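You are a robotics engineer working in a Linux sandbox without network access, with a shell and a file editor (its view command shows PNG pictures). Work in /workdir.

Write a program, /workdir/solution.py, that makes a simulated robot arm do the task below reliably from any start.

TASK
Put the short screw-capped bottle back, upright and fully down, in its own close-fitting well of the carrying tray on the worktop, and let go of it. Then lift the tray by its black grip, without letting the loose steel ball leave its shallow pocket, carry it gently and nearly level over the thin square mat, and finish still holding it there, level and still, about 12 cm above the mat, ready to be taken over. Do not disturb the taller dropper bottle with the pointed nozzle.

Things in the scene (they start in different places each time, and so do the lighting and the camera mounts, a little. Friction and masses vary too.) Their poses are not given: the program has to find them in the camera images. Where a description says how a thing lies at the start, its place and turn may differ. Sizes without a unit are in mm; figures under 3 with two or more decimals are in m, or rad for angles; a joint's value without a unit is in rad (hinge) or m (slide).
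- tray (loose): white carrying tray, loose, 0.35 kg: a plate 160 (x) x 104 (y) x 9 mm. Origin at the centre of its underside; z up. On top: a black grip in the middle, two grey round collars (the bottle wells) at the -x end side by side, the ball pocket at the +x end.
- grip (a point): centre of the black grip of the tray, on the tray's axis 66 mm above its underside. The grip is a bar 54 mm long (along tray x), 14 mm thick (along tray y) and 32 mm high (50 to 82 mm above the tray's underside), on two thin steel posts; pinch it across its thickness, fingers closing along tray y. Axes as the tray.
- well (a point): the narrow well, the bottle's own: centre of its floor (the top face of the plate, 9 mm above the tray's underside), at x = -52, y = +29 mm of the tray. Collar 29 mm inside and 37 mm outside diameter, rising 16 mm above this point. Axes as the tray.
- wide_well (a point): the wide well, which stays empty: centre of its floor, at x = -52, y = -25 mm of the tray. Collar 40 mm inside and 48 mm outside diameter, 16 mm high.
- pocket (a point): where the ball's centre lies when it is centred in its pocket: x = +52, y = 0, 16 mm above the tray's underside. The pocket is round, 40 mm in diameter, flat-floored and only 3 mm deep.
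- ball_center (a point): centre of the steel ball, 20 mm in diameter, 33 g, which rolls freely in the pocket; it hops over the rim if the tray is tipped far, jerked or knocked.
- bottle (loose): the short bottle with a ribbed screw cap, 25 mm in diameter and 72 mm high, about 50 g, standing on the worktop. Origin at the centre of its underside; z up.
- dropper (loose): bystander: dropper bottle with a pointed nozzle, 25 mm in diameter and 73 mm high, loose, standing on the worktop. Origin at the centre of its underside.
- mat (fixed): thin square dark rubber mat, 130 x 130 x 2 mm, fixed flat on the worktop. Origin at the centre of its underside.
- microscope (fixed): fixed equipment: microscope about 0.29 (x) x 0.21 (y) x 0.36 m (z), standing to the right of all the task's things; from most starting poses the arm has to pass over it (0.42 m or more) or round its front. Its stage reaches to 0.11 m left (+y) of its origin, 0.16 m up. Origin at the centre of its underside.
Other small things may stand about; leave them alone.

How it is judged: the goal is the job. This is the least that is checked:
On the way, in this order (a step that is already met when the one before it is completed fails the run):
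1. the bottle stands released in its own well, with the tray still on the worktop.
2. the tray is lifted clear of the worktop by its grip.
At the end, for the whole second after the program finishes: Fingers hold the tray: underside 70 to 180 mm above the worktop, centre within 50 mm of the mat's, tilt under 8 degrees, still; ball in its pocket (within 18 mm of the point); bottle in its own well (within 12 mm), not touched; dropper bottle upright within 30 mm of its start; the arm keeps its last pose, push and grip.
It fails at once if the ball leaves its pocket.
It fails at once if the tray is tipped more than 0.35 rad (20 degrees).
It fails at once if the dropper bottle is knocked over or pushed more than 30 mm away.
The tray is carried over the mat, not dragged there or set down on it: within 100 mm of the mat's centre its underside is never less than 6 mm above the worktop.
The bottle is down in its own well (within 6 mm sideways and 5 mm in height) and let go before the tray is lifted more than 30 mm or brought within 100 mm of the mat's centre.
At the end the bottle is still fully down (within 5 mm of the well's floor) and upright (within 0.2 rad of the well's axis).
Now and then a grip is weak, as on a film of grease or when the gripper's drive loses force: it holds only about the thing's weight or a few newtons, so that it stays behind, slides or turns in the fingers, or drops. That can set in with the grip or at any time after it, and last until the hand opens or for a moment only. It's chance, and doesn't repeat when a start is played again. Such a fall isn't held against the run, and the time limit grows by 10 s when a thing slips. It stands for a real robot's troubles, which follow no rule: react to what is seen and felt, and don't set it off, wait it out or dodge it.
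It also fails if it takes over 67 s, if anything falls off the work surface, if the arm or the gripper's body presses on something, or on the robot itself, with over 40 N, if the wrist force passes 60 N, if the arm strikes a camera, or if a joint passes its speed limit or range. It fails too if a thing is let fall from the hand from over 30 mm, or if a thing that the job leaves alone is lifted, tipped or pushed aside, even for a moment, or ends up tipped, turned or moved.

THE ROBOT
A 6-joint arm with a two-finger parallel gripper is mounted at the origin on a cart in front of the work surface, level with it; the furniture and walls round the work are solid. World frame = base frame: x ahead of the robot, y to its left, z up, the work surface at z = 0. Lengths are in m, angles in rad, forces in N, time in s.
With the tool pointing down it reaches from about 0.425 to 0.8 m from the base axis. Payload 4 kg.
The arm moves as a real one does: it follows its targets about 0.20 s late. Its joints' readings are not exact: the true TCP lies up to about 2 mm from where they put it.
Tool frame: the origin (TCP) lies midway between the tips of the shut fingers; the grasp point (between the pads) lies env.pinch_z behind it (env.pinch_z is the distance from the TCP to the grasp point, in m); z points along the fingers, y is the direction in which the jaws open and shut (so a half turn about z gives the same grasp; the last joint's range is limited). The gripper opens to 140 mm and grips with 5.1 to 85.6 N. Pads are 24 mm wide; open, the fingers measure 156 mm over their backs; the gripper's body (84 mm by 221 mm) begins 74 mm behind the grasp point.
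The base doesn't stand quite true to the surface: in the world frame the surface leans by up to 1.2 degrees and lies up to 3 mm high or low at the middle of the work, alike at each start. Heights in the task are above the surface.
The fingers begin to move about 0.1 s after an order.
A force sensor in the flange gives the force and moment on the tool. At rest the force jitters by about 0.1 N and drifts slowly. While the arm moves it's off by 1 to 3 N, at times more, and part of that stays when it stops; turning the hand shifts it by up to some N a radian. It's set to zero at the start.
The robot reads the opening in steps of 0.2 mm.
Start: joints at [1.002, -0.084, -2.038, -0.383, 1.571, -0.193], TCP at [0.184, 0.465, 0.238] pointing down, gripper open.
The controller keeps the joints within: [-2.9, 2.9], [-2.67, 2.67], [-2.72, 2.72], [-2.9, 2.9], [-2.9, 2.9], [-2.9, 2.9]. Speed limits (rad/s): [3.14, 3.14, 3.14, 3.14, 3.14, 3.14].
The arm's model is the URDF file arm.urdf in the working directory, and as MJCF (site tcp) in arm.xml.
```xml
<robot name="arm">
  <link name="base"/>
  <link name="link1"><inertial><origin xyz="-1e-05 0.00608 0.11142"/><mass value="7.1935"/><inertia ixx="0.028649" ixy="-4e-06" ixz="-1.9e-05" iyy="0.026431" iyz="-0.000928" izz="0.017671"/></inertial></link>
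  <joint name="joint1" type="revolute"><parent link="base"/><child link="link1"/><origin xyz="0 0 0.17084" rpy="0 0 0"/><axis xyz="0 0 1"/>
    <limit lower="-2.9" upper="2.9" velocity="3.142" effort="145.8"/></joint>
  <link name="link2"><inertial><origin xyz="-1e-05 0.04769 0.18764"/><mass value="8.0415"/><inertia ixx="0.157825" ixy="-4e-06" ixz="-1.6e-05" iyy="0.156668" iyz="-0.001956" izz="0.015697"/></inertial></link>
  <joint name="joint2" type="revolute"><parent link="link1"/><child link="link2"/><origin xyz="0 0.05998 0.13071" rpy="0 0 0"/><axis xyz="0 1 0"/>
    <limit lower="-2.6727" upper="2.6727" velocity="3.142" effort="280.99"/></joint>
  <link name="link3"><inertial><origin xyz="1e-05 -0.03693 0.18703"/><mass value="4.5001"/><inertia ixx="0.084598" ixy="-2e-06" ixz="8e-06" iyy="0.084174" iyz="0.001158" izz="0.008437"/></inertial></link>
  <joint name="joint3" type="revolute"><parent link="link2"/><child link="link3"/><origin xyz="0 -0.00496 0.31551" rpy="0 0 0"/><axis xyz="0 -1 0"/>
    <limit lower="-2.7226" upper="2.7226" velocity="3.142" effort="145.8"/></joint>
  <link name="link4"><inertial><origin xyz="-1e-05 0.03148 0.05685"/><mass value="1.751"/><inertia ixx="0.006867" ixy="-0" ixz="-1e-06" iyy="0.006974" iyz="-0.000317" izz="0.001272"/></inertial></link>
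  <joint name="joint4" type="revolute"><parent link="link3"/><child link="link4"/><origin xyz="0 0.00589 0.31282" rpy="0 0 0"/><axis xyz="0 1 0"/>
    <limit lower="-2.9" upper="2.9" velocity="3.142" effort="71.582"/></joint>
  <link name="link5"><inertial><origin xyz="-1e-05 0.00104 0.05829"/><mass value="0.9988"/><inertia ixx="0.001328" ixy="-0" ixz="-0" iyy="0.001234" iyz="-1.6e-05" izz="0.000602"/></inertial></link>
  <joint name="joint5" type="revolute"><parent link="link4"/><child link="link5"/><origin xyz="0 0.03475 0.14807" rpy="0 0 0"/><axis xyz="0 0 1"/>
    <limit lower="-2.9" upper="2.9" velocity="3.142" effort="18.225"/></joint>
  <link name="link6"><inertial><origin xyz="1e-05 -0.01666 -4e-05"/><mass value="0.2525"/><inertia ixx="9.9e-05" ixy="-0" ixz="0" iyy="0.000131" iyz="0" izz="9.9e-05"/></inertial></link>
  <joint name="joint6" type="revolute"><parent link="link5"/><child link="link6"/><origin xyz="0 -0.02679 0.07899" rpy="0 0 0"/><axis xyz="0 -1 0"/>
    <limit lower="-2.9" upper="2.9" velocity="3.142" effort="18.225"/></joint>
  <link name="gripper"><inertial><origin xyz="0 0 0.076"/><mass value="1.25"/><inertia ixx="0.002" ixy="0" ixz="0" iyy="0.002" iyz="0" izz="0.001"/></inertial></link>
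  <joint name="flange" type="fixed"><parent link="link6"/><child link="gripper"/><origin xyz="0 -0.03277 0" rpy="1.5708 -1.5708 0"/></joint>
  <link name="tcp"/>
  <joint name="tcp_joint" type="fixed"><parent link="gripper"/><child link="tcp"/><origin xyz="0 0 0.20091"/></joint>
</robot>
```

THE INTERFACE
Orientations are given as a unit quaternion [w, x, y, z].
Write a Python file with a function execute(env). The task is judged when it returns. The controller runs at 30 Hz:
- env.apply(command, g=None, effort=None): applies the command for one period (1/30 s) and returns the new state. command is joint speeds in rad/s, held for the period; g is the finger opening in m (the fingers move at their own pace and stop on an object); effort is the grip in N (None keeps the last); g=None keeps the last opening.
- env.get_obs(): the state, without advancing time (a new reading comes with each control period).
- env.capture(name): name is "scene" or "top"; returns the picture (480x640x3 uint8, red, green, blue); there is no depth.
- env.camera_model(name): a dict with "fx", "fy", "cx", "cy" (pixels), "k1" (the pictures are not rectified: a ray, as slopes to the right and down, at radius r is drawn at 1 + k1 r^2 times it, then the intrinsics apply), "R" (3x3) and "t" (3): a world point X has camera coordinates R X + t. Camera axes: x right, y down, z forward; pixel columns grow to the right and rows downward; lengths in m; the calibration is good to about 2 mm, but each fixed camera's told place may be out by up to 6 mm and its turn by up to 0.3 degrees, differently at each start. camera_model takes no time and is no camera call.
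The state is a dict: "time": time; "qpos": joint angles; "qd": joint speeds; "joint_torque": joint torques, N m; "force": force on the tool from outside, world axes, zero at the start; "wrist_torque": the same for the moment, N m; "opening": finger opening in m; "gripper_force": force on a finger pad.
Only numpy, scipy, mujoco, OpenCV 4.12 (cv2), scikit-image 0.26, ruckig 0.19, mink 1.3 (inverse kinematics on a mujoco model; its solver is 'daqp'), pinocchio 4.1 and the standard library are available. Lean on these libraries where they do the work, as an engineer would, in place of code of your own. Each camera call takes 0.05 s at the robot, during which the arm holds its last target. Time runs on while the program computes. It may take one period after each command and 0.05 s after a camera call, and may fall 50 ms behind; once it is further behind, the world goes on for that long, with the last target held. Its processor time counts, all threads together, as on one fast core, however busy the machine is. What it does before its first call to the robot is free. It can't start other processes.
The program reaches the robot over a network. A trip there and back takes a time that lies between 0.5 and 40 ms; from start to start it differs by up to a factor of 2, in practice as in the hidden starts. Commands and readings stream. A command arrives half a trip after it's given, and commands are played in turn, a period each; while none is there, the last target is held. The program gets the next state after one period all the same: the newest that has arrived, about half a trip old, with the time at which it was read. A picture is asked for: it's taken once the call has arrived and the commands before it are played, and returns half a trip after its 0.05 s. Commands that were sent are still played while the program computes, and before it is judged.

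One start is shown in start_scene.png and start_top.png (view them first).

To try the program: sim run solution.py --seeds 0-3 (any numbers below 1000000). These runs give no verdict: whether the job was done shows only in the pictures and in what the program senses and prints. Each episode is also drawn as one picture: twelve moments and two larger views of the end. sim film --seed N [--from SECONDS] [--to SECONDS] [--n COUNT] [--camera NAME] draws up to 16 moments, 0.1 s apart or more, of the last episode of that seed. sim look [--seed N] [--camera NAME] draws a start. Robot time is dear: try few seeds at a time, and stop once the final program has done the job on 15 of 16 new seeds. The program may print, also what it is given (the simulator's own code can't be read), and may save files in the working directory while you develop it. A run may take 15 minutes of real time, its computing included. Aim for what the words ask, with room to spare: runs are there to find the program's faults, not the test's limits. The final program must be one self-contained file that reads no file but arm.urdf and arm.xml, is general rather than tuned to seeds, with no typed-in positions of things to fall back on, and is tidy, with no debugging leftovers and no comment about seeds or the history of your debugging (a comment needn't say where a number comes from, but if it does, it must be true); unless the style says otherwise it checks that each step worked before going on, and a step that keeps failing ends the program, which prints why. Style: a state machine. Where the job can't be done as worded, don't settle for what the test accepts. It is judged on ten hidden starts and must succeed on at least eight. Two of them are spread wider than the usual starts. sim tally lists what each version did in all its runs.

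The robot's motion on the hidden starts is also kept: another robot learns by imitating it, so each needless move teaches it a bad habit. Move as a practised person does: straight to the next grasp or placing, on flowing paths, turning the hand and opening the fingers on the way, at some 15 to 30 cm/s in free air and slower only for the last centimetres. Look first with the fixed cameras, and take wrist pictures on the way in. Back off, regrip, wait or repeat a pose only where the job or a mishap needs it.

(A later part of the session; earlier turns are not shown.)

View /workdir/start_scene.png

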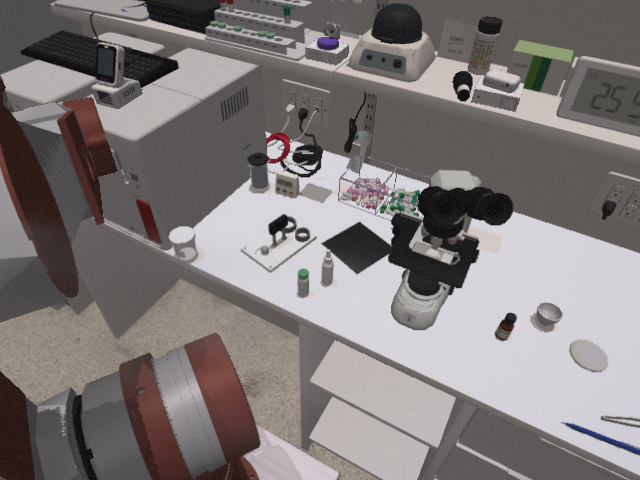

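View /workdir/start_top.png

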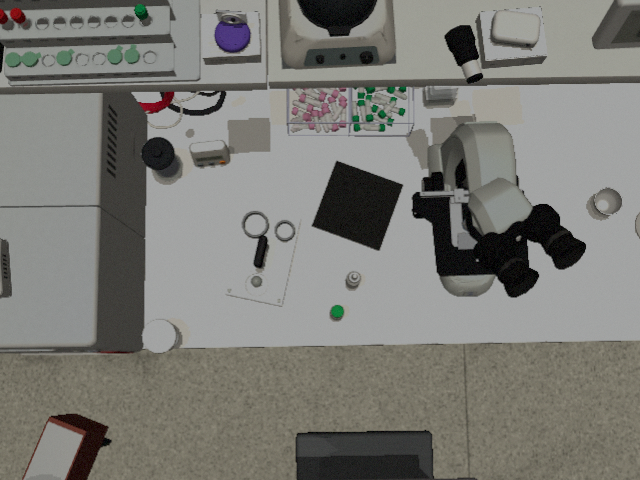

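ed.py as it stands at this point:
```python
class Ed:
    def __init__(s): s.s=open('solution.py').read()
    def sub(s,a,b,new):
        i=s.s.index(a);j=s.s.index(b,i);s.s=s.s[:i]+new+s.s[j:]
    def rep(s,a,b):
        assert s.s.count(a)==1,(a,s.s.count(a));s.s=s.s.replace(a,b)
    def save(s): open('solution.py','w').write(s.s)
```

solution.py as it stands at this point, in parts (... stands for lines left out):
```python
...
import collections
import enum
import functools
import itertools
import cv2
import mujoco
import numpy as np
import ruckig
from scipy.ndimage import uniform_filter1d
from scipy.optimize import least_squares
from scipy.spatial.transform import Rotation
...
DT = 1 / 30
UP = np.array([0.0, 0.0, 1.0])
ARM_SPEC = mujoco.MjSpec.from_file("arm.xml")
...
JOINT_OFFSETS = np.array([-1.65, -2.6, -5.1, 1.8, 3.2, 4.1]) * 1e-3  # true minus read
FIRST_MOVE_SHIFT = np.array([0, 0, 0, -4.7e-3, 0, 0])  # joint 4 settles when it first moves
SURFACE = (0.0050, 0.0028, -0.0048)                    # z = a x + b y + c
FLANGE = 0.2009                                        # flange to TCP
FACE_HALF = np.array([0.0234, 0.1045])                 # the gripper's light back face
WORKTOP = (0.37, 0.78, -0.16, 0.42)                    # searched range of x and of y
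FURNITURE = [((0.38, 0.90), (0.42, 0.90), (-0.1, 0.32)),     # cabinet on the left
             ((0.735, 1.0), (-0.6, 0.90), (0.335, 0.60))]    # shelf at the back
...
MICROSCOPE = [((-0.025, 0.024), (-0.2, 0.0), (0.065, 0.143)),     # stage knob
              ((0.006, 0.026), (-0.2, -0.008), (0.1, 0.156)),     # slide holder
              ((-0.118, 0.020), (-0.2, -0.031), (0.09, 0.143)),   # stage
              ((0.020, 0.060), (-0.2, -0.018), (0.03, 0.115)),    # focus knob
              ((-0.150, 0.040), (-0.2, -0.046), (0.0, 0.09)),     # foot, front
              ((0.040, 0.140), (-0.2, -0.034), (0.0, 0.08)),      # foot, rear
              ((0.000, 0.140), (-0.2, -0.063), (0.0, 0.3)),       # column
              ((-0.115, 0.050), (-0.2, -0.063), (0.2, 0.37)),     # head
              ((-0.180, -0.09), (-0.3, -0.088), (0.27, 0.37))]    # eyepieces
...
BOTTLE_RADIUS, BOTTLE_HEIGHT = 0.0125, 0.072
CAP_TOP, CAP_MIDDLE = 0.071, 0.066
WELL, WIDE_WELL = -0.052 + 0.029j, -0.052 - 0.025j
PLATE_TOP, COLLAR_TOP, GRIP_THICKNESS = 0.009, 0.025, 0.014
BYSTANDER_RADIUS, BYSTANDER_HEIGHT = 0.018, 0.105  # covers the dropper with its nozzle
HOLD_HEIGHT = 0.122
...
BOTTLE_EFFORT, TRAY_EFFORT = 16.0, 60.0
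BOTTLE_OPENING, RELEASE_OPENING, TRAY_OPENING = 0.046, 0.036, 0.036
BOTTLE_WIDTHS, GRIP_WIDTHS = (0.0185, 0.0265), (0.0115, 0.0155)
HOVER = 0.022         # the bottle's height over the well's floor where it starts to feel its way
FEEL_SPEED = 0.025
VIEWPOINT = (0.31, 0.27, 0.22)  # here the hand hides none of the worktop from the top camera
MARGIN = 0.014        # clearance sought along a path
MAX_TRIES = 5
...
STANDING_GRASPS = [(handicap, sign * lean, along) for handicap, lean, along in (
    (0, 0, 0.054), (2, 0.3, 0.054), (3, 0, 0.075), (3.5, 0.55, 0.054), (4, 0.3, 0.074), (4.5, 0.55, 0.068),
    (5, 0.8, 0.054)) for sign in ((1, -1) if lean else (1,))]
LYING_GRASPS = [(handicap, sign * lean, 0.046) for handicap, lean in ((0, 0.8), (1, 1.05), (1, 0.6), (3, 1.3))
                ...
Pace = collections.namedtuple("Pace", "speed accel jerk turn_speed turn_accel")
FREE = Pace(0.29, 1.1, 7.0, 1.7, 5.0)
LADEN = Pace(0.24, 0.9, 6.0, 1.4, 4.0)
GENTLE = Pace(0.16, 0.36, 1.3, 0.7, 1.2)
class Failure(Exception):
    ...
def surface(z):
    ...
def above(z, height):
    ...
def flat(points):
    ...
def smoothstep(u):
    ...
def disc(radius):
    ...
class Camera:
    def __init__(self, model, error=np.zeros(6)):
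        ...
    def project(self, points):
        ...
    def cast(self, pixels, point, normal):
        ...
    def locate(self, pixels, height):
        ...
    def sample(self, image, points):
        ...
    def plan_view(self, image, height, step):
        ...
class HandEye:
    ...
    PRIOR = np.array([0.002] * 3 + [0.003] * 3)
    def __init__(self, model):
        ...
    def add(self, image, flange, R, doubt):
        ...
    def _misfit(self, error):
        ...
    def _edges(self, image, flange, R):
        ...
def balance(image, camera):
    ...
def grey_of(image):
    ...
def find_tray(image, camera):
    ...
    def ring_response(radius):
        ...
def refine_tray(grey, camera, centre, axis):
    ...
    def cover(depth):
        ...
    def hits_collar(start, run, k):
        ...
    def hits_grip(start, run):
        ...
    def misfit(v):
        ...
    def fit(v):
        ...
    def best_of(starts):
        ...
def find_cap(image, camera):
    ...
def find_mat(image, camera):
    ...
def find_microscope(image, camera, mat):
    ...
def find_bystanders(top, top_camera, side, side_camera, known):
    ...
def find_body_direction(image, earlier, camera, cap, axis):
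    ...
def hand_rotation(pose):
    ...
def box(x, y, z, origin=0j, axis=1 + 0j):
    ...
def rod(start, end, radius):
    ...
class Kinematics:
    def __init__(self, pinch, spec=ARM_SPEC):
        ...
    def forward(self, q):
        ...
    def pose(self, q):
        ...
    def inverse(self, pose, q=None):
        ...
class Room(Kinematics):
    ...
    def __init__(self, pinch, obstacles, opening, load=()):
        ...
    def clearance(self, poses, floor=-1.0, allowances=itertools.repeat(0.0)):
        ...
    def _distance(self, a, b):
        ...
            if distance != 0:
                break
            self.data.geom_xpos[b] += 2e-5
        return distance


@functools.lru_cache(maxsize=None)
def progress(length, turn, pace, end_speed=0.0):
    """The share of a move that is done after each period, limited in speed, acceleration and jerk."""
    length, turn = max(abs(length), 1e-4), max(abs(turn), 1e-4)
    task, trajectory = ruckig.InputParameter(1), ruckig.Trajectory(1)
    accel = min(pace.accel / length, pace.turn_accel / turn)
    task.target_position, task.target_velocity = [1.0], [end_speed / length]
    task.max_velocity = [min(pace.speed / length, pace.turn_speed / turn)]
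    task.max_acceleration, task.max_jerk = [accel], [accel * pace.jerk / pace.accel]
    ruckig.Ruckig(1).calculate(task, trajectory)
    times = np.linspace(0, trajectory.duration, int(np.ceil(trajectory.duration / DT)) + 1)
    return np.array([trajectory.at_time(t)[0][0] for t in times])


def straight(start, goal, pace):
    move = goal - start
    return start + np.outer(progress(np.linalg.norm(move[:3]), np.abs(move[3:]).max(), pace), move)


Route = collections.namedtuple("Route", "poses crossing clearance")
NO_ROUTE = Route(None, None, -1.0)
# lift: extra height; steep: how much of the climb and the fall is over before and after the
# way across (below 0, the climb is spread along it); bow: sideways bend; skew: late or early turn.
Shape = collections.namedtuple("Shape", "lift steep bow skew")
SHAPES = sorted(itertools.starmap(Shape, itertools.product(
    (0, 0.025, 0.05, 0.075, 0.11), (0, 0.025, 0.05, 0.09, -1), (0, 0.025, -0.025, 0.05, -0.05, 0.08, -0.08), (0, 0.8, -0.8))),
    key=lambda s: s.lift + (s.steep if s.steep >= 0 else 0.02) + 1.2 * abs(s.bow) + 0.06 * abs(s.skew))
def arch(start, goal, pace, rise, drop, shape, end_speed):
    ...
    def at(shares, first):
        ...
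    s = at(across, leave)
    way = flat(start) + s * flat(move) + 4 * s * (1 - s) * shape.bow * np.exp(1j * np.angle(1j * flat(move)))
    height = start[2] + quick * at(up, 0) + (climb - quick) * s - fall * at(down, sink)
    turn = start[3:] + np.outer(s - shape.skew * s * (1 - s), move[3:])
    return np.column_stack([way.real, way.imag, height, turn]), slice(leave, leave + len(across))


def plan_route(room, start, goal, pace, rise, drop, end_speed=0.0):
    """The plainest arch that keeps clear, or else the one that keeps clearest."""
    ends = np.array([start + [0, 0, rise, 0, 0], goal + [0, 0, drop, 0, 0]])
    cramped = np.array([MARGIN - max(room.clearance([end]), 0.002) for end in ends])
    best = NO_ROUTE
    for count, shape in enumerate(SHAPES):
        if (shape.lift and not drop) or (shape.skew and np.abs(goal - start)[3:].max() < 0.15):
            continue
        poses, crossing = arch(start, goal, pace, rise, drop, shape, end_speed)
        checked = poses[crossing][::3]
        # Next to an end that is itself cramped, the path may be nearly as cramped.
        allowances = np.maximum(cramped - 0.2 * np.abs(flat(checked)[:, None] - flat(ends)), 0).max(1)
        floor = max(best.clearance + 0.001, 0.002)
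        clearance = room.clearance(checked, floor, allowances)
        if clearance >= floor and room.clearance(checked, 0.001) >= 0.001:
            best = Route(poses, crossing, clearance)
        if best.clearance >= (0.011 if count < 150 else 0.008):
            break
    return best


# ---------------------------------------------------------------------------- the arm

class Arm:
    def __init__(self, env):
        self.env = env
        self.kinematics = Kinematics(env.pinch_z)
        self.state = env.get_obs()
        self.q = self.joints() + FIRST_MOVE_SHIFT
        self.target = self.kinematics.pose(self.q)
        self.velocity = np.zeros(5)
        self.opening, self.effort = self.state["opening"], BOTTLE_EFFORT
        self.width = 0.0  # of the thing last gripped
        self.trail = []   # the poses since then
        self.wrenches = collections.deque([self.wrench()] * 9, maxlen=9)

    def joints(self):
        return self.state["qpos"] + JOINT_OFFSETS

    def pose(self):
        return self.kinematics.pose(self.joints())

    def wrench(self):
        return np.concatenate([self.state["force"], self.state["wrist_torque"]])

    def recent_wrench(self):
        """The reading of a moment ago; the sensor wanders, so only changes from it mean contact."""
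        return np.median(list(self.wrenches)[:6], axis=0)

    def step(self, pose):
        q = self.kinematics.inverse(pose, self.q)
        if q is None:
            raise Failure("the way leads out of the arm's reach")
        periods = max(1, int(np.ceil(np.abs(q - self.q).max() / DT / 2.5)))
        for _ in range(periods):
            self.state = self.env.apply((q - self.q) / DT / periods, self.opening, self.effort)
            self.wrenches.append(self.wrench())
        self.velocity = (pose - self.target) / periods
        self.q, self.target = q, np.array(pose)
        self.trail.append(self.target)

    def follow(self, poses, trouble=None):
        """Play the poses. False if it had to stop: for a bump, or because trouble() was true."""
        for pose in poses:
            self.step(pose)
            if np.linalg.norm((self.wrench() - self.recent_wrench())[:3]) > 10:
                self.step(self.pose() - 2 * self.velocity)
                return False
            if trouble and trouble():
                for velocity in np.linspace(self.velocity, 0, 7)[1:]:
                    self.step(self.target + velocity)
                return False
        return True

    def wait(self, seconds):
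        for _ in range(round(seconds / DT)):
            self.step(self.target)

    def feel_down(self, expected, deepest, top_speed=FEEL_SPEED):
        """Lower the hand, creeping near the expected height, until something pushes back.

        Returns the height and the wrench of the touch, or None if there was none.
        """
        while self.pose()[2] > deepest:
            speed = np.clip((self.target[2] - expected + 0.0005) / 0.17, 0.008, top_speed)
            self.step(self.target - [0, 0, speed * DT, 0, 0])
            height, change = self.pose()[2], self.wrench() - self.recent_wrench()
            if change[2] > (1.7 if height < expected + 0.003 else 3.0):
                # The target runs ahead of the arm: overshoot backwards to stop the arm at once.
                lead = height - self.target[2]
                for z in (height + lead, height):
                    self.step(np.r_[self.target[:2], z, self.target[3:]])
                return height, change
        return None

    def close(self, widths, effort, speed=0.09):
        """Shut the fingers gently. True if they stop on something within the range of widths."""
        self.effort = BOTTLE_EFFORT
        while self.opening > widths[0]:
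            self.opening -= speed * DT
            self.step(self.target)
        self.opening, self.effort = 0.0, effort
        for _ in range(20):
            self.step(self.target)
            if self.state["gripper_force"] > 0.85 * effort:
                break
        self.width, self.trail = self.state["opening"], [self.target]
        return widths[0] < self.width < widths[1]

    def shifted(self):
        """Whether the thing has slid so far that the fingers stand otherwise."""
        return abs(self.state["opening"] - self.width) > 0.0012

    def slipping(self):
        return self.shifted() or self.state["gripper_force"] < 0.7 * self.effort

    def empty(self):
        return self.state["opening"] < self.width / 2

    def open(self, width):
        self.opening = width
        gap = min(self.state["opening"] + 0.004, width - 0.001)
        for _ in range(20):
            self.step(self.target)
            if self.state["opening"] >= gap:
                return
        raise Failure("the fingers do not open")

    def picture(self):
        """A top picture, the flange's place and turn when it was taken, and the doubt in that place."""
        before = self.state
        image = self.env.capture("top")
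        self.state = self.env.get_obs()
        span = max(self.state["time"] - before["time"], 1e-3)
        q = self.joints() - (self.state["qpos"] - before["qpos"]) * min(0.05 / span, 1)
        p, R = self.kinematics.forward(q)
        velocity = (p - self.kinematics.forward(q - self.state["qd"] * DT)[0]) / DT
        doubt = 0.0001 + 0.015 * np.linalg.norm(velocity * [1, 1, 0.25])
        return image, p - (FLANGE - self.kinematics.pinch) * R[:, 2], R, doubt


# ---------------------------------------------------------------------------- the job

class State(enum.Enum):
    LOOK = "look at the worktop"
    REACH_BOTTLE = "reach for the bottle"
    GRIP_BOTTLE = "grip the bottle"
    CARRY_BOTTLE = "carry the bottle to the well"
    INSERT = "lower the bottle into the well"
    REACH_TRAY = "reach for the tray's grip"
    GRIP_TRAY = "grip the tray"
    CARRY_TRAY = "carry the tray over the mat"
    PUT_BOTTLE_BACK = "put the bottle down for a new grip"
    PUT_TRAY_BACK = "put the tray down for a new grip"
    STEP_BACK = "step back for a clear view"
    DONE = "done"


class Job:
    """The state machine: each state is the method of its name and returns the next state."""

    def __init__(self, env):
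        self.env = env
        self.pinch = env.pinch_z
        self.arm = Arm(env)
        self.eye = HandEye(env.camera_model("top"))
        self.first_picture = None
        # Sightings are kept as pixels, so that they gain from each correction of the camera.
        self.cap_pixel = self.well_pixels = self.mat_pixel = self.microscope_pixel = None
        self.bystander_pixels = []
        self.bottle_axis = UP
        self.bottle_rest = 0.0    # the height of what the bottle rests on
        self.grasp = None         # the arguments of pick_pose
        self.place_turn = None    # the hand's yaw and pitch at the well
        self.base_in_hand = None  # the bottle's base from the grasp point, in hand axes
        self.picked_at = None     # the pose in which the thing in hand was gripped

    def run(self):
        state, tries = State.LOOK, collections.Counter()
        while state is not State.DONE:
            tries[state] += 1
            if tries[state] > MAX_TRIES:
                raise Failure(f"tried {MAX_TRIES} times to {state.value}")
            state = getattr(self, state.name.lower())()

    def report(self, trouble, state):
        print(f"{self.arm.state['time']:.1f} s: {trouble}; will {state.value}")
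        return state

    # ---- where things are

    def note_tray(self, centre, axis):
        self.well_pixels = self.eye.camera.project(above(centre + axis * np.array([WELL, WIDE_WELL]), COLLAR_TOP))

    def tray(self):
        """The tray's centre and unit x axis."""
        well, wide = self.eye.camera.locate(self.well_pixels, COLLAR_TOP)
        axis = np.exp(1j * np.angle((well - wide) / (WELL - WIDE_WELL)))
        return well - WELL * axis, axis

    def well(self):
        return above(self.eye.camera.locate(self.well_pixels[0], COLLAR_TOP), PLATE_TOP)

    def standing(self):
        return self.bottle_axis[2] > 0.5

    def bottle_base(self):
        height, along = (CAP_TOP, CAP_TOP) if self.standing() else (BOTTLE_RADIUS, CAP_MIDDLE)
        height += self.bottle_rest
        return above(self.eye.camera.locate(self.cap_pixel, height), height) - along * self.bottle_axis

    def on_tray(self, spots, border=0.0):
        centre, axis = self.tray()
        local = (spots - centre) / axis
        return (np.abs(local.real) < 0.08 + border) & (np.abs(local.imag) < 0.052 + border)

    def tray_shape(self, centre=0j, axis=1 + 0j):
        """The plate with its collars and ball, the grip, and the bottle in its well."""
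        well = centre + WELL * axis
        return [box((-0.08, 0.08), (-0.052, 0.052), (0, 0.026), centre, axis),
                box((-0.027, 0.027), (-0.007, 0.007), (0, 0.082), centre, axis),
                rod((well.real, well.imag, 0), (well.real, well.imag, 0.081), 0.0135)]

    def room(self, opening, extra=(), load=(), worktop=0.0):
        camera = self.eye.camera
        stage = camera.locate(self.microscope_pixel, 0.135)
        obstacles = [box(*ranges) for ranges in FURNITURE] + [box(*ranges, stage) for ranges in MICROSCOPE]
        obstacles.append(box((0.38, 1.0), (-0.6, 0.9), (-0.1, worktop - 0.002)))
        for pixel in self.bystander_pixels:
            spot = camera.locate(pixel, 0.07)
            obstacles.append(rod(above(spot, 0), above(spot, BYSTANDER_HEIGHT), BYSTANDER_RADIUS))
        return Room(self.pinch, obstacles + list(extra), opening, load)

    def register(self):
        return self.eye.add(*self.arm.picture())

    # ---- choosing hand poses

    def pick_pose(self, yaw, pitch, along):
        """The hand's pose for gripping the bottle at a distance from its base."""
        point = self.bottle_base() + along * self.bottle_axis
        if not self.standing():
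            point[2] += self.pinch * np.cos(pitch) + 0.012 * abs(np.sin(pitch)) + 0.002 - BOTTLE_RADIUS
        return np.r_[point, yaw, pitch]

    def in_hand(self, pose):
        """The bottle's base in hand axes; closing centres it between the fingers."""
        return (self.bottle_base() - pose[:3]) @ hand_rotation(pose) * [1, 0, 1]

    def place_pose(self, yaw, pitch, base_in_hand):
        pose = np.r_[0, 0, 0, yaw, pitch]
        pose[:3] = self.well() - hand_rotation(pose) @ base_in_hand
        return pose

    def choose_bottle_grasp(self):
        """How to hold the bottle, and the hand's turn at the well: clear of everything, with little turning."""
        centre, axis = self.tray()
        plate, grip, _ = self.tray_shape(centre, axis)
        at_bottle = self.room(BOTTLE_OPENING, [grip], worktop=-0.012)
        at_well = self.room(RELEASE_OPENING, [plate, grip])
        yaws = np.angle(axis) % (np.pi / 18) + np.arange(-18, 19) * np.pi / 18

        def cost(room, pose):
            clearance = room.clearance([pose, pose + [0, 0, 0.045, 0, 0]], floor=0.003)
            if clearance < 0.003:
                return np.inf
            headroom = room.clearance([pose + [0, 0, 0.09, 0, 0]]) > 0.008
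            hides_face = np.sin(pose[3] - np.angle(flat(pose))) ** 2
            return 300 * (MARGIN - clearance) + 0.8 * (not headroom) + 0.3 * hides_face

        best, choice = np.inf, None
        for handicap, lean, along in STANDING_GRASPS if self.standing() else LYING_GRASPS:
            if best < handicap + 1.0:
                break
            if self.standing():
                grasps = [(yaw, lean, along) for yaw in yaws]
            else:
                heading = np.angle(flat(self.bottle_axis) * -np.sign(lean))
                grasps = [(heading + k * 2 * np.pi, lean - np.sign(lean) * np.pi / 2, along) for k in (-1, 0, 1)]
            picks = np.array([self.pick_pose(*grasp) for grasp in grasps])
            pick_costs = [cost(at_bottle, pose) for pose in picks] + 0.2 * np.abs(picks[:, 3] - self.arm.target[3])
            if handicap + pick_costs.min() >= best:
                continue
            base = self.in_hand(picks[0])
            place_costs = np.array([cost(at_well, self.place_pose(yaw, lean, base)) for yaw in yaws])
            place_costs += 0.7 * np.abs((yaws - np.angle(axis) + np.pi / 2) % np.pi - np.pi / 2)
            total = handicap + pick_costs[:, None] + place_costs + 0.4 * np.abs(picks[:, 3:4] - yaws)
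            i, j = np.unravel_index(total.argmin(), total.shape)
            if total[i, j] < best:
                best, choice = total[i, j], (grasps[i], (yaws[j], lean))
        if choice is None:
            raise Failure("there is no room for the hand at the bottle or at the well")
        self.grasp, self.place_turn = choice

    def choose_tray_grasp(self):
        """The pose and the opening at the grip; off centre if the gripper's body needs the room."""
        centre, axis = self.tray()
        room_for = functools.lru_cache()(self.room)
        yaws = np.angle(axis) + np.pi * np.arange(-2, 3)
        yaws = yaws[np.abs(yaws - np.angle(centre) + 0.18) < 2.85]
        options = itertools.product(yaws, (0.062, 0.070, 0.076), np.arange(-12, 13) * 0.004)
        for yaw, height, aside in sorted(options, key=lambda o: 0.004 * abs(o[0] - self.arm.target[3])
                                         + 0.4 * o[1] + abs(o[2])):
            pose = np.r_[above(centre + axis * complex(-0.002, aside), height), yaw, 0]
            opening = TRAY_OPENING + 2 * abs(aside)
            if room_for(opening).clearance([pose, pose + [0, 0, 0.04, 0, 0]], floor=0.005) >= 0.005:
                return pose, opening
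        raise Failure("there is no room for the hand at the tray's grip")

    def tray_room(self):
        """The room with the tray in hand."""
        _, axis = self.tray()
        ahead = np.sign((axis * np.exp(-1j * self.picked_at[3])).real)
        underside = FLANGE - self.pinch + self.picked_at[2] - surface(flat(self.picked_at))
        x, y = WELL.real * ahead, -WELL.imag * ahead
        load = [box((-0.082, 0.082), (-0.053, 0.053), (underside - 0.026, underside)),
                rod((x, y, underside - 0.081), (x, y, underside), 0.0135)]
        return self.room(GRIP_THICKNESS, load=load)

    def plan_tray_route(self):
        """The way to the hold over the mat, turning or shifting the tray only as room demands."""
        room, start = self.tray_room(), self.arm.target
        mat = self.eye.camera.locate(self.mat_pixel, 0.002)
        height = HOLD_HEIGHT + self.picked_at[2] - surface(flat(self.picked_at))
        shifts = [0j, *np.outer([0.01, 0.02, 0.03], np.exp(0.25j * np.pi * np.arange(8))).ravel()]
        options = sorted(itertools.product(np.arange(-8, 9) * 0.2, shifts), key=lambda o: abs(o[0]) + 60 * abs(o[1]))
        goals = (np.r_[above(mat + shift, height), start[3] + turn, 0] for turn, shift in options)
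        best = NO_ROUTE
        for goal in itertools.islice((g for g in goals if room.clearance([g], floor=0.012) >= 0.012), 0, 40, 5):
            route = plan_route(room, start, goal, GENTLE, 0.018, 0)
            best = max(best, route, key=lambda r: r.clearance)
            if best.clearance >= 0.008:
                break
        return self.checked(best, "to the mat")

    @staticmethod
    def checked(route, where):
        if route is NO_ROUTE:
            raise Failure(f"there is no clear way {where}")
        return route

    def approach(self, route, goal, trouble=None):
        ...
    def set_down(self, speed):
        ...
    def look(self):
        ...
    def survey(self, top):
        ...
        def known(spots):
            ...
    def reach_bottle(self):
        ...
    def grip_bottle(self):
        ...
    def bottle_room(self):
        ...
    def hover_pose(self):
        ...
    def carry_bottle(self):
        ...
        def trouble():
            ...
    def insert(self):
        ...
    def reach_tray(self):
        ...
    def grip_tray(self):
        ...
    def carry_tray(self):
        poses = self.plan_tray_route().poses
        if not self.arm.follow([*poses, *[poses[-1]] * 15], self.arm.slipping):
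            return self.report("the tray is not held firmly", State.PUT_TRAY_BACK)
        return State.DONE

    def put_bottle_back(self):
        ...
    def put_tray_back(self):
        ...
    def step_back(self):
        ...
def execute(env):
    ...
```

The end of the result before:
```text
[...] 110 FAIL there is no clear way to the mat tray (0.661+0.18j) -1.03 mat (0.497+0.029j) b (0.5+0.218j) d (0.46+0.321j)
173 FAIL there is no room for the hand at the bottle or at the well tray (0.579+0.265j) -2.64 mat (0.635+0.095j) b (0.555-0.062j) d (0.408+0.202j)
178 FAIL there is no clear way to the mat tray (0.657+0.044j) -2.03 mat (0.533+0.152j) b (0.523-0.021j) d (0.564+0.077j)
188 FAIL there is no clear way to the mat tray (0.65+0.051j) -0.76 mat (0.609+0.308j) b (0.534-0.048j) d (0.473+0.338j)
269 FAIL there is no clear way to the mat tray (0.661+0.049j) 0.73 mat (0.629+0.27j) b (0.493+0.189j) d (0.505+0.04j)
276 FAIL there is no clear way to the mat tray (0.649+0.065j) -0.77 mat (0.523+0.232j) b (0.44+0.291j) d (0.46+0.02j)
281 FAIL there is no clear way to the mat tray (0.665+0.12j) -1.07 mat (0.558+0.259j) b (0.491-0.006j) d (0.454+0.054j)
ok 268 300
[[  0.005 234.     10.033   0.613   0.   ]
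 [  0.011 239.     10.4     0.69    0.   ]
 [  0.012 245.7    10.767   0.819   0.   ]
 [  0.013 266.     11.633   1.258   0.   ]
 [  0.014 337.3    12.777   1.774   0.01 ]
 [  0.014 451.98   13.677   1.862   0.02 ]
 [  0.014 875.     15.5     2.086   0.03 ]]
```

```bash
cd /workdir; python - <<'E'
from ed import Ed
e=Ed()
e.rep('def plan_route(room, start, goal, pace, rise, drop, end_speed=0.0):','def plan_route(room, start, goal, pace, rise, drop, end_speed=0.0, shapes=SHAPES):')
e.rep('enumerate(SHAPES)','enumerate(shapes)')
e.rep('Route = collections','''def overlap(first, second, periods):
    """Two paths in one, the second starting some periods before the first has ended."""
    poses = np.vstack([first[:-periods], second])
    poses[-len(second):][:periods] += first[-periods:] - first[-1]
    return poses


Route = collections''')
e.sub('    def plan_tray_route','    @staticmethod','''    def plan_tray_path(self):
        """The way to the hold over the mat, turning or shifting the tray only as room demands."""
        room, start = self.tray_room(), self.arm.target
        mat = self.eye.camera.locate(self.mat_pixel, 0.002)
        height = HOLD_HEIGHT + start[2] - surface(flat(start))

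        def variants(distances, turns, weight):
            shifts = [0j, *np.outer(distances, np.exp(0.25j * np.pi * np.arange(8))).ravel()]
            return sorted(itertools.product(shifts, turns), key=lambda v: weight * abs(v[0]) + abs(v[1]))

        def holds():
            poses = (np.r_[above(mat + shift, height), start[3] + turn, 0]
                     for shift, turn in variants([0.01, 0.02, 0.03], np.arange(-8, 9) * 0.2, 60))
            return (pose for pose in poses if room.clearance([pose], floor=0.012) >= 0.012)

        def ways_out():
            # Under the shelf or the stage there is no headroom: the tray must first come out low.
            low = start + [0, 0, 0.022, 0, 0]
            for shift, turn in variants([0.02, 0.04, 0.06, 0.09], [0, 0.4, -0.4, 0.8, -0.8], 12):
                out = low + [shift.real, shift.imag, 0, turn, 0]
                column = np.linspace(out, out + [0, 0, height - out[2], 0, 0], 6)
                if (room.clearance(column, floor=0.009) >= 0.009
                        and room.clearance(np.linspace(low, out, 8), floor=0.002) >= 0.002):
                    yield out

        best = NO_ROUTE
        for goal in itertools.islice(holds(), 0, 30, 6):
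            routes = [best, plan_route(room, start, goal, GENTLE, 0.018, 0)]
            for out in itertools.islice(ways_out(), 3):
                if max(route.clearance for route in routes) >= 0.008:
                    break
                onward = plan_route(room, out, goal, GENTLE, 0.005, 0)
                if onward is not NO_ROUTE:
                    poses = overlap(arch(start, out, GENTLE, 0.01, 0, SHAPES[0], 0)[0], onward.poses, 9)
                    routes.append(onward._replace(poses=poses))
            best = max(routes, key=lambda route: route.clearance)
            if best.clearance >= 0.008:
                break
        return self.checked(best, "to the mat").poses

''')
e.rep('self.plan_tray_route().poses','self.plan_tray_path()')
e.rep(', end_speed=0.0, shapes=SHAPES):',', end_speed=0.0):');e.rep('enumerate(shapes)','enumerate(SHAPES)')
e.save()
E
export OMP_NUM_THREADS=1; python mc.py 0 400; python mc.py .2 300
```

```text
10 FAIL there is no clear way to the mat tray (0.632+0.263j) 2.13 mat (0.516+0.161j) b (0.496+0.058j) d (0.492-0.012j)
140 FAIL there is no clear way to the mat tray (0.659+0.04j) 2.18 mat (0.607+0.209j) b (0.553-0.028j) d (0.443+0.053j)
ok 380 400
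[[  0.003 224.     10.167   0.622   0.   ]
 [  0.01  230.     10.386   0.671   0.   ]
 [  0.012 243.     10.763   0.768   0.   ]
 [  0.013 269.     11.5     1.157   0.   ]
 [  0.014 354.1    12.91    1.736   0.   ]
 [  0.014 443.98   14.      1.857   0.02 ]
 [  0.014 710.     14.667   2.337   0.03 ]]
77 FAIL there is no clear way to the mat tray (0.683+0.098j) -1.41 mat (0.508+0.25j) b (0.584+0.037j) d (0.406+0.059j)
87 FAIL there is no room for the hand at the bottle or at the well tray (0.631+0.129j) 2.72 mat (0.519+0.309j) b (0.544-0.052j) d (0.413-0.025j)
156 FAIL there is no clear way to the mat tray (0.667+0.051j) 2.13 mat (0.493+0.162j) b (0.424+0.034j) d (0.413+0.343j)
233 FAIL there is no room for the hand at the bottle or at the well tray (0.553+0.098j) 1.43 mat (0.53+0.297j) b (0.538-0.058j) d (0.458+0.006j)
242 FAIL there is no room for the hand at the bottle or at the well tray (0.613+0.108j) 0.82 mat (0.513+0.238j) b (0.553-0.039j) d (0.403+0.308j)
3 FAIL there is no clear way to the mat tray (0.692+0.057j) 1.67 mat (0.504+0.221j) b (0.552-0.023j) d (0.544+0.098j)
8 FAIL there is no clear way to the mat tray (0.65+0.114j) -2.2 mat (0.546+0.323j) b (0.578+0.222j) d (0.562+0.037j)
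9 FAIL there is no clear way to the mat tray (0.655+0.178j) -2.35 mat (0.564+0.331j) b (0.474+0.229j) d (0.427+0.046j)
11 FAIL there is no clear way to the mat tray (0.655+0.077j) -2.29 mat (0.597+0.264j) b (0.428+0.162j) d (0.538+0.102j)
17 FAIL there is no room for the hand at the bottle or at the well tray (0.636+0.105j) -0.39 mat (0.526+0.305j) b (0.51-0.058j) d (0.511+0.012j)
138 FAIL there is no room for the hand at the bottle or at the well tray (0.621+0.301j) 1.47 mat (0.541+0.042j) b (0.546-0.056j) d (0.52+0.173j)
144 FAIL there is no clear way to the mat tray (0.642+0.246j) -1.42 mat (0.554+0.074j) b (0.484+0.178j) d (0.445+0.23j)
258 FAIL there is no clear way to the mat tray (0.668+0.034j) 1.83 mat (0.64+0.198j) b (0.421+0.172j) d (0.495+0.226j)
265 FAIL there is no room for the hand at the tray's grip tray (0.624+0.021j) -0.41 mat (0.58+0.286j) b (0.49+0.024j) d (0.518+0.082j)
24 FAIL there is no clear way to the mat tray (0.623+0.031j) 2.47 mat (0.504+0.31j) b (0.464-0.056j) d (0.474+0.04j)
107 FAIL the way leads out of the arm's reach tray (0.692+0.124j) -1.48 mat (0.528+0.056j) b (0.421-0.058j) d (0.404+0.325j)
108 FAIL there is no clear way to the mat tray (0.688+0.148j) -1.75 mat (0.487+0.153j) b (0.459+0.064j) d (0.442-0.054j)
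110 FAIL there is no clear way to the mat tray (0.661+0.18j) -1.03 mat (0.497+0.029j) b (0.5+0.218j) d (0.46+0.321j)
173 FAIL there is no room for the hand at the bottle or at the well tray (0.579+0.265j) -2.64 mat (0.635+0.095j) b (0.555-0.062j) d (0.408+0.202j)
178 FAIL there is no clear way to the mat tray (0.657+0.044j) -2.03 mat (0.533+0.152j) b (0.523-0.021j) d (0.564+0.077j)
188 FAIL there is no clear way to the mat tray (0.65+0.051j) -0.76 mat (0.609+0.308j) b (0.534-0.048j) d (0.473+0.338j)
269 FAIL there is no clear way to the mat tray (0.661+0.049j) 0.73 mat (0.629+0.27j) b (0.493+0.189j) d (0.505+0.04j)
276 FAIL there is no clear way to the mat tray (0.649+0.065j) -0.77 mat (0.523+0.232j) b (0.44+0.291j) d (0.46+0.02j)
281 FAIL there is no clear way to the mat tray (0.665+0.12j) -1.07 mat (0.558+0.259j) b (0.491-0.006j) d (0.454+0.054j)
58 FAIL there is no clear way to the mat tray (0.667+0.064j) -2.15 mat (0.608+0.304j) b (0.463+0.11j) d (0.555+0.228j)
60 FAIL there is no clear way to the mat tray (0.682+0.054j) -1.29 mat (0.59+0.245j) b (0.497+0.225j) d (0.415+0.08j)
61 FAIL there is no clear way to the mat tray (0.668+0.05j) 1.97 mat (0.549+0.298j) b (0.419+0.21j) d (0.525+0.039j)
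116 FAIL there is no clear way to the mat tray (0.641+0.098j) -2.02 mat (0.571+0.29j) b (0.489+0.088j) d (0.556+0.121j)
118 FAIL there is no clear way to the mat tray (0.634+0.032j) 2.39 mat (0.486+0.288j) b (0.471-0.045j) d (0.466+0.191j)
212 FAIL there is no clear way to the mat tray (0.637+0.24j) -1.63 mat (0.59+0.08j) b (0.441+0.221j) d (0.485+0.111j)
213 FAIL there is no clear way to the mat tray (0.653+0.177j) -2.55 mat (0.511+0.303j) b (0.483-0.026j) d (0.543-0.058j)
291 FAIL there is no clear way to the mat tray (0.689+0.048j) -1.39 mat (0.523+0.154j) b (0.514+0.028j) d (0.42+0.089j)
ok 268 300
[[  0.008 234.     10.033   0.613   0.   ]
 [  0.011 239.34   10.4     0.69    0.   ]
 [  0.012 245.     10.767   0.819   0.   ]
 [  0.013 266.5    11.633   1.258   0.   ]
 [  0.014 349.     12.933   1.774   0.01 ]
 [  0.014 449.32   13.843   1.862   0.02 ]
 [  0.014 612.     15.5     2.086   0.03 ]]
```

```bash
cd /workdir; cat > mcd.py <<'E'
import sys
src=open('mc.py').read().split('W=float')[0];exec(src)
W=float(sys.argv[1]);jobs=[];oi=S.Job.__init__
def init(s,e): oi(s,e);jobs.append(s)
S.Job.__init__=init
for k in map(int,sys.argv[2:]):
    last.clear();one(k);J=jobs[-1]
    if J.arm.width==.014:
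        r=J.tray_room()
        for dz in (.02,.06,.12): print('   ',dz,worst(r,J.arm.target+[0,0,dz,0,0]))
    elif last: print('   ',last['goal'],worst(last['room'],last['goal']+[0,0,.04,0,0]))
E
python mcd.py 0 10 140 80 109 120 334 26 28 35 186 364 372 386 103
```

```text
10 FAIL there is no clear way to the mat tray (0.632+0.263j) 2.13 mat (0.516+0.161j) b (0.496+0.058j) d (0.492-0.012j)
    0.02 [(-3, ('o', array([0.708, 0.27 , 0.052])), 'load'), (21, 'table', 'load')]
    0.06 [(-3, ('o', array([0.708, 0.27 , 0.052])), 'load'), (24, 'shelf', 'body')]
    0.12 [(-6, 'shelf', 'body'), (15, ('o', array([0.708, 0.27 , 0.052])), 'load')]
140 FAIL there is no clear way to the mat tray (0.659+0.04j) 2.18 mat (0.607+0.209j) b (0.553-0.028j) d (0.443+0.053j)
    0.02 [(-4, ('o', array([ 0.762, -0.006,  0.051])), 'load'), (2, 'focus', 'load')]
    0.06 [(-4, ('o', array([ 0.762, -0.006,  0.051])), 'load'), (0, 'column', 'load')]
    0.12 [(-32, 'shelf', 'body'), (0, 'stage', 'load')]
80 FAIL there is no clear way to the mat tray (0.659+0.144j) -0.7 mat (0.547+0.274j) b (0.528+0.066j) d (0.487+0.164j)
    0.02 [(-6, ('o', array([0.766, 0.13 , 0.052])), 'load'), (3, ('o', array([0.758, 0.156, 0.052])), 'load')]
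    0.06 [(-6, ('o', array([0.766, 0.13 , 0.052])), 'load'), (3, ('o', array([0.758, 0.156, 0.052])), 'load')]
    0.12 [(-15, 'shelf', 'body'), (15, ('o', array([0.766, 0.13 , 0.052])), 'load')]
109 FAIL there is no clear way to the mat tray (0.657+0.182j) -2.1 mat (0.526+0.261j) b (0.554-0.011j) d (0.468+0.162j)
    0.02 [(0, ('o', array([0.708, 0.27 , 0.052])), 'load'), (21, 'table', 'load')]
    0.06 [(0, ('o', array([0.708, 0.27 , 0.052])), 'load'), (22, ('o', array([0.734, 0.28 , 0.052])), 'load')]
    0.12 [(-33, 'shelf', 'body'), (15, ('o', array([0.708, 0.27 , 0.052])), 'load')]
120 FAIL there is no clear way to the mat tray (0.629+0.312j) 1.53 mat (0.544+0.133j) b (0.55-0.028j) d (0.512+0.272j)
    0.02 [(-7, ('o', array([0.69 , 0.4  , 0.052])), 'load'), (0, 'cab', 'load')]
    0.06 [(-7, ('o', array([0.69 , 0.4  , 0.052])), 'load'), (10, ('o', array([0.708, 0.27 , 0.052])), 'load')]
    0.12 [(-6, 'shelf', 'body'), (14, ('o', array([0.69 , 0.4  , 0.052])), 'load')]
334 FAIL there is no clear way to the mat tray (0.659+0.191j) -0.95 mat (0.512+0.043j) b (0.452+0.102j) d (0.516+0.235j)
    0.02 [(-9, ('o', array([0.758, 0.156, 0.052])), 'load'), (14, ('o', array([0.766, 0.13 , 0.052])), 'load')]
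    0.06 [(-9, ('o', array([0.758, 0.156, 0.052])), 'load'), (0, 'shelf', 'body')]
    0.12 [(-29, 'shelf', 'body'), (15, ('o', array([0.758, 0.156, 0.052])), 'load')]
26 FAIL there is no clear way to the mat tray (0.659+0.076j) -0.91 mat (0.628+0.278j) b (0.52+0.193j) d (0.437+0.108j)
    0.02 [(-7, ('o', array([0.76 , 0.042, 0.052])), 'load'), (6, ('o', array([0.762, 0.068, 0.052])), 'load')]
    0.06 [(-7, ('o', array([0.76 , 0.042, 0.052])), 'load'), (6, ('o', array([0.762, 0.068, 0.052])), 'load')]
    0.12 [(-27, 'shelf', 'body'), (15, ('o', array([0.76 , 0.042, 0.052])), 'load')]
28 FAIL there is no clear way to the mat tray (0.634+0.298j) -1.47 mat (0.496+0.027j) b (0.541+0.226j) d (0.479+0.209j)
    0.02 [(-1, ('o', array([0.69 , 0.4  , 0.052])), 'load'), (0, ('o', array([0.708, 0.27 , 0.052])), 'load')]
    0.06 [(-1, ('o', array([0.69 , 0.4  , 0.052])), 'load'), (0, ('o', array([0.708, 0.27 , 0.052])), 'load')]
    0.12 [(-12, 'shelf', 'body'), (14, ('o', array([0.69 , 0.4  , 0.052])), 'load')]
35 FAIL there is no clear way to the mat tray (0.65+0.114j) -2.41 mat (0.595+0.291j) b (0.533+0.059j) d (0.5+0.233j)
    0.02 [(0, ('o', array([0.766, 0.13 , 0.052])), 'load'), (6, ('o', array([0.758, 0.156, 0.052])), 'load')]
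    0.06 [(0, ('o', array([0.766, 0.13 , 0.052])), 'load'), (6, ('o', array([0.758, 0.156, 0.052])), 'load')]
    0.12 [(-12, 'shelf', 'body'), (14, ('o', array([0.766, 0.13 , 0.052])), 'load')]
186 FAIL there is no clear way to the mat tray (0.637+0.304j) 1.76 mat (0.578+0.049j) b (0.435+0.124j) d (0.509+0.113j)
    0.02 [(-7, ('o', array([0.708, 0.27 , 0.052])), 'load'), (0, ('o', array([0.69 , 0.4  , 0.052])), 'load')]
    0.06 [(-7, ('o', array([0.708, 0.27 , 0.052])), 'load'), (0, ('o', array([0.69 , 0.4  , 0.052])), 'load')]
    0.12 [(-16, 'shelf', 'body'), (0, 'cab', 'load')]
364 FAIL there is no clear way to the mat tray (0.624+0.035j) -0.91 mat (0.504+0.311j) b (0.436+0.211j) d (0.416+0.046j)
    0.02 [(0, 'focus', 'load'), (13, 'knob', 'body')]
    0.06 [(-7, 'knob', 'load'), (0, 'focus', 'load')]
    0.12 [(-7, 'knob', 'load'), (-4, 'holder', 'load')]
372 FAIL there is no clear way to the mat tray (0.657+0.105j) -1.01 mat (0.548+0.029j) b (0.462-0.009j) d (0.537+0.149j)
    0.02 [(0, ('o', array([0.762, 0.068, 0.052])), 'load'), (10, ('o', array([0.76 , 0.042, 0.052])), 'load')]
    0.06 [(0, ('o', array([0.762, 0.068, 0.052])), 'load'), (10, ('o', array([0.76 , 0.042, 0.052])), 'load')]
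    0.12 [(-30, 'shelf', 'body'), (15, ('o', array([0.762, 0.068, 0.052])), 'load')]
386 FAIL there is no clear way to the tray's grip tray (0.658+0.018j) 2.78 mat (0.515+0.268j) b (0.506+0.055j) d (0.496-0.036j)
    [ 0.677  0.063  0.061 -0.363  0.   ] [(13, ('o', array([0.658, 0.018, 0.041])), 'f1'), (22, 'shelf', 'wrist')]
103 FAIL there is no room for the hand at the tray's grip tray (0.634+0.019j) 2.73 mat (0.53+0.22j) b (0.453+0.048j) d (0.465+0.116j)
    [ 0.67  -0.028  0.083  1.504  0.3  ] [(19, 'focus', 'f2'), (21, ('o', array([0.634, 0.019, 0.041])), 'load')]
```

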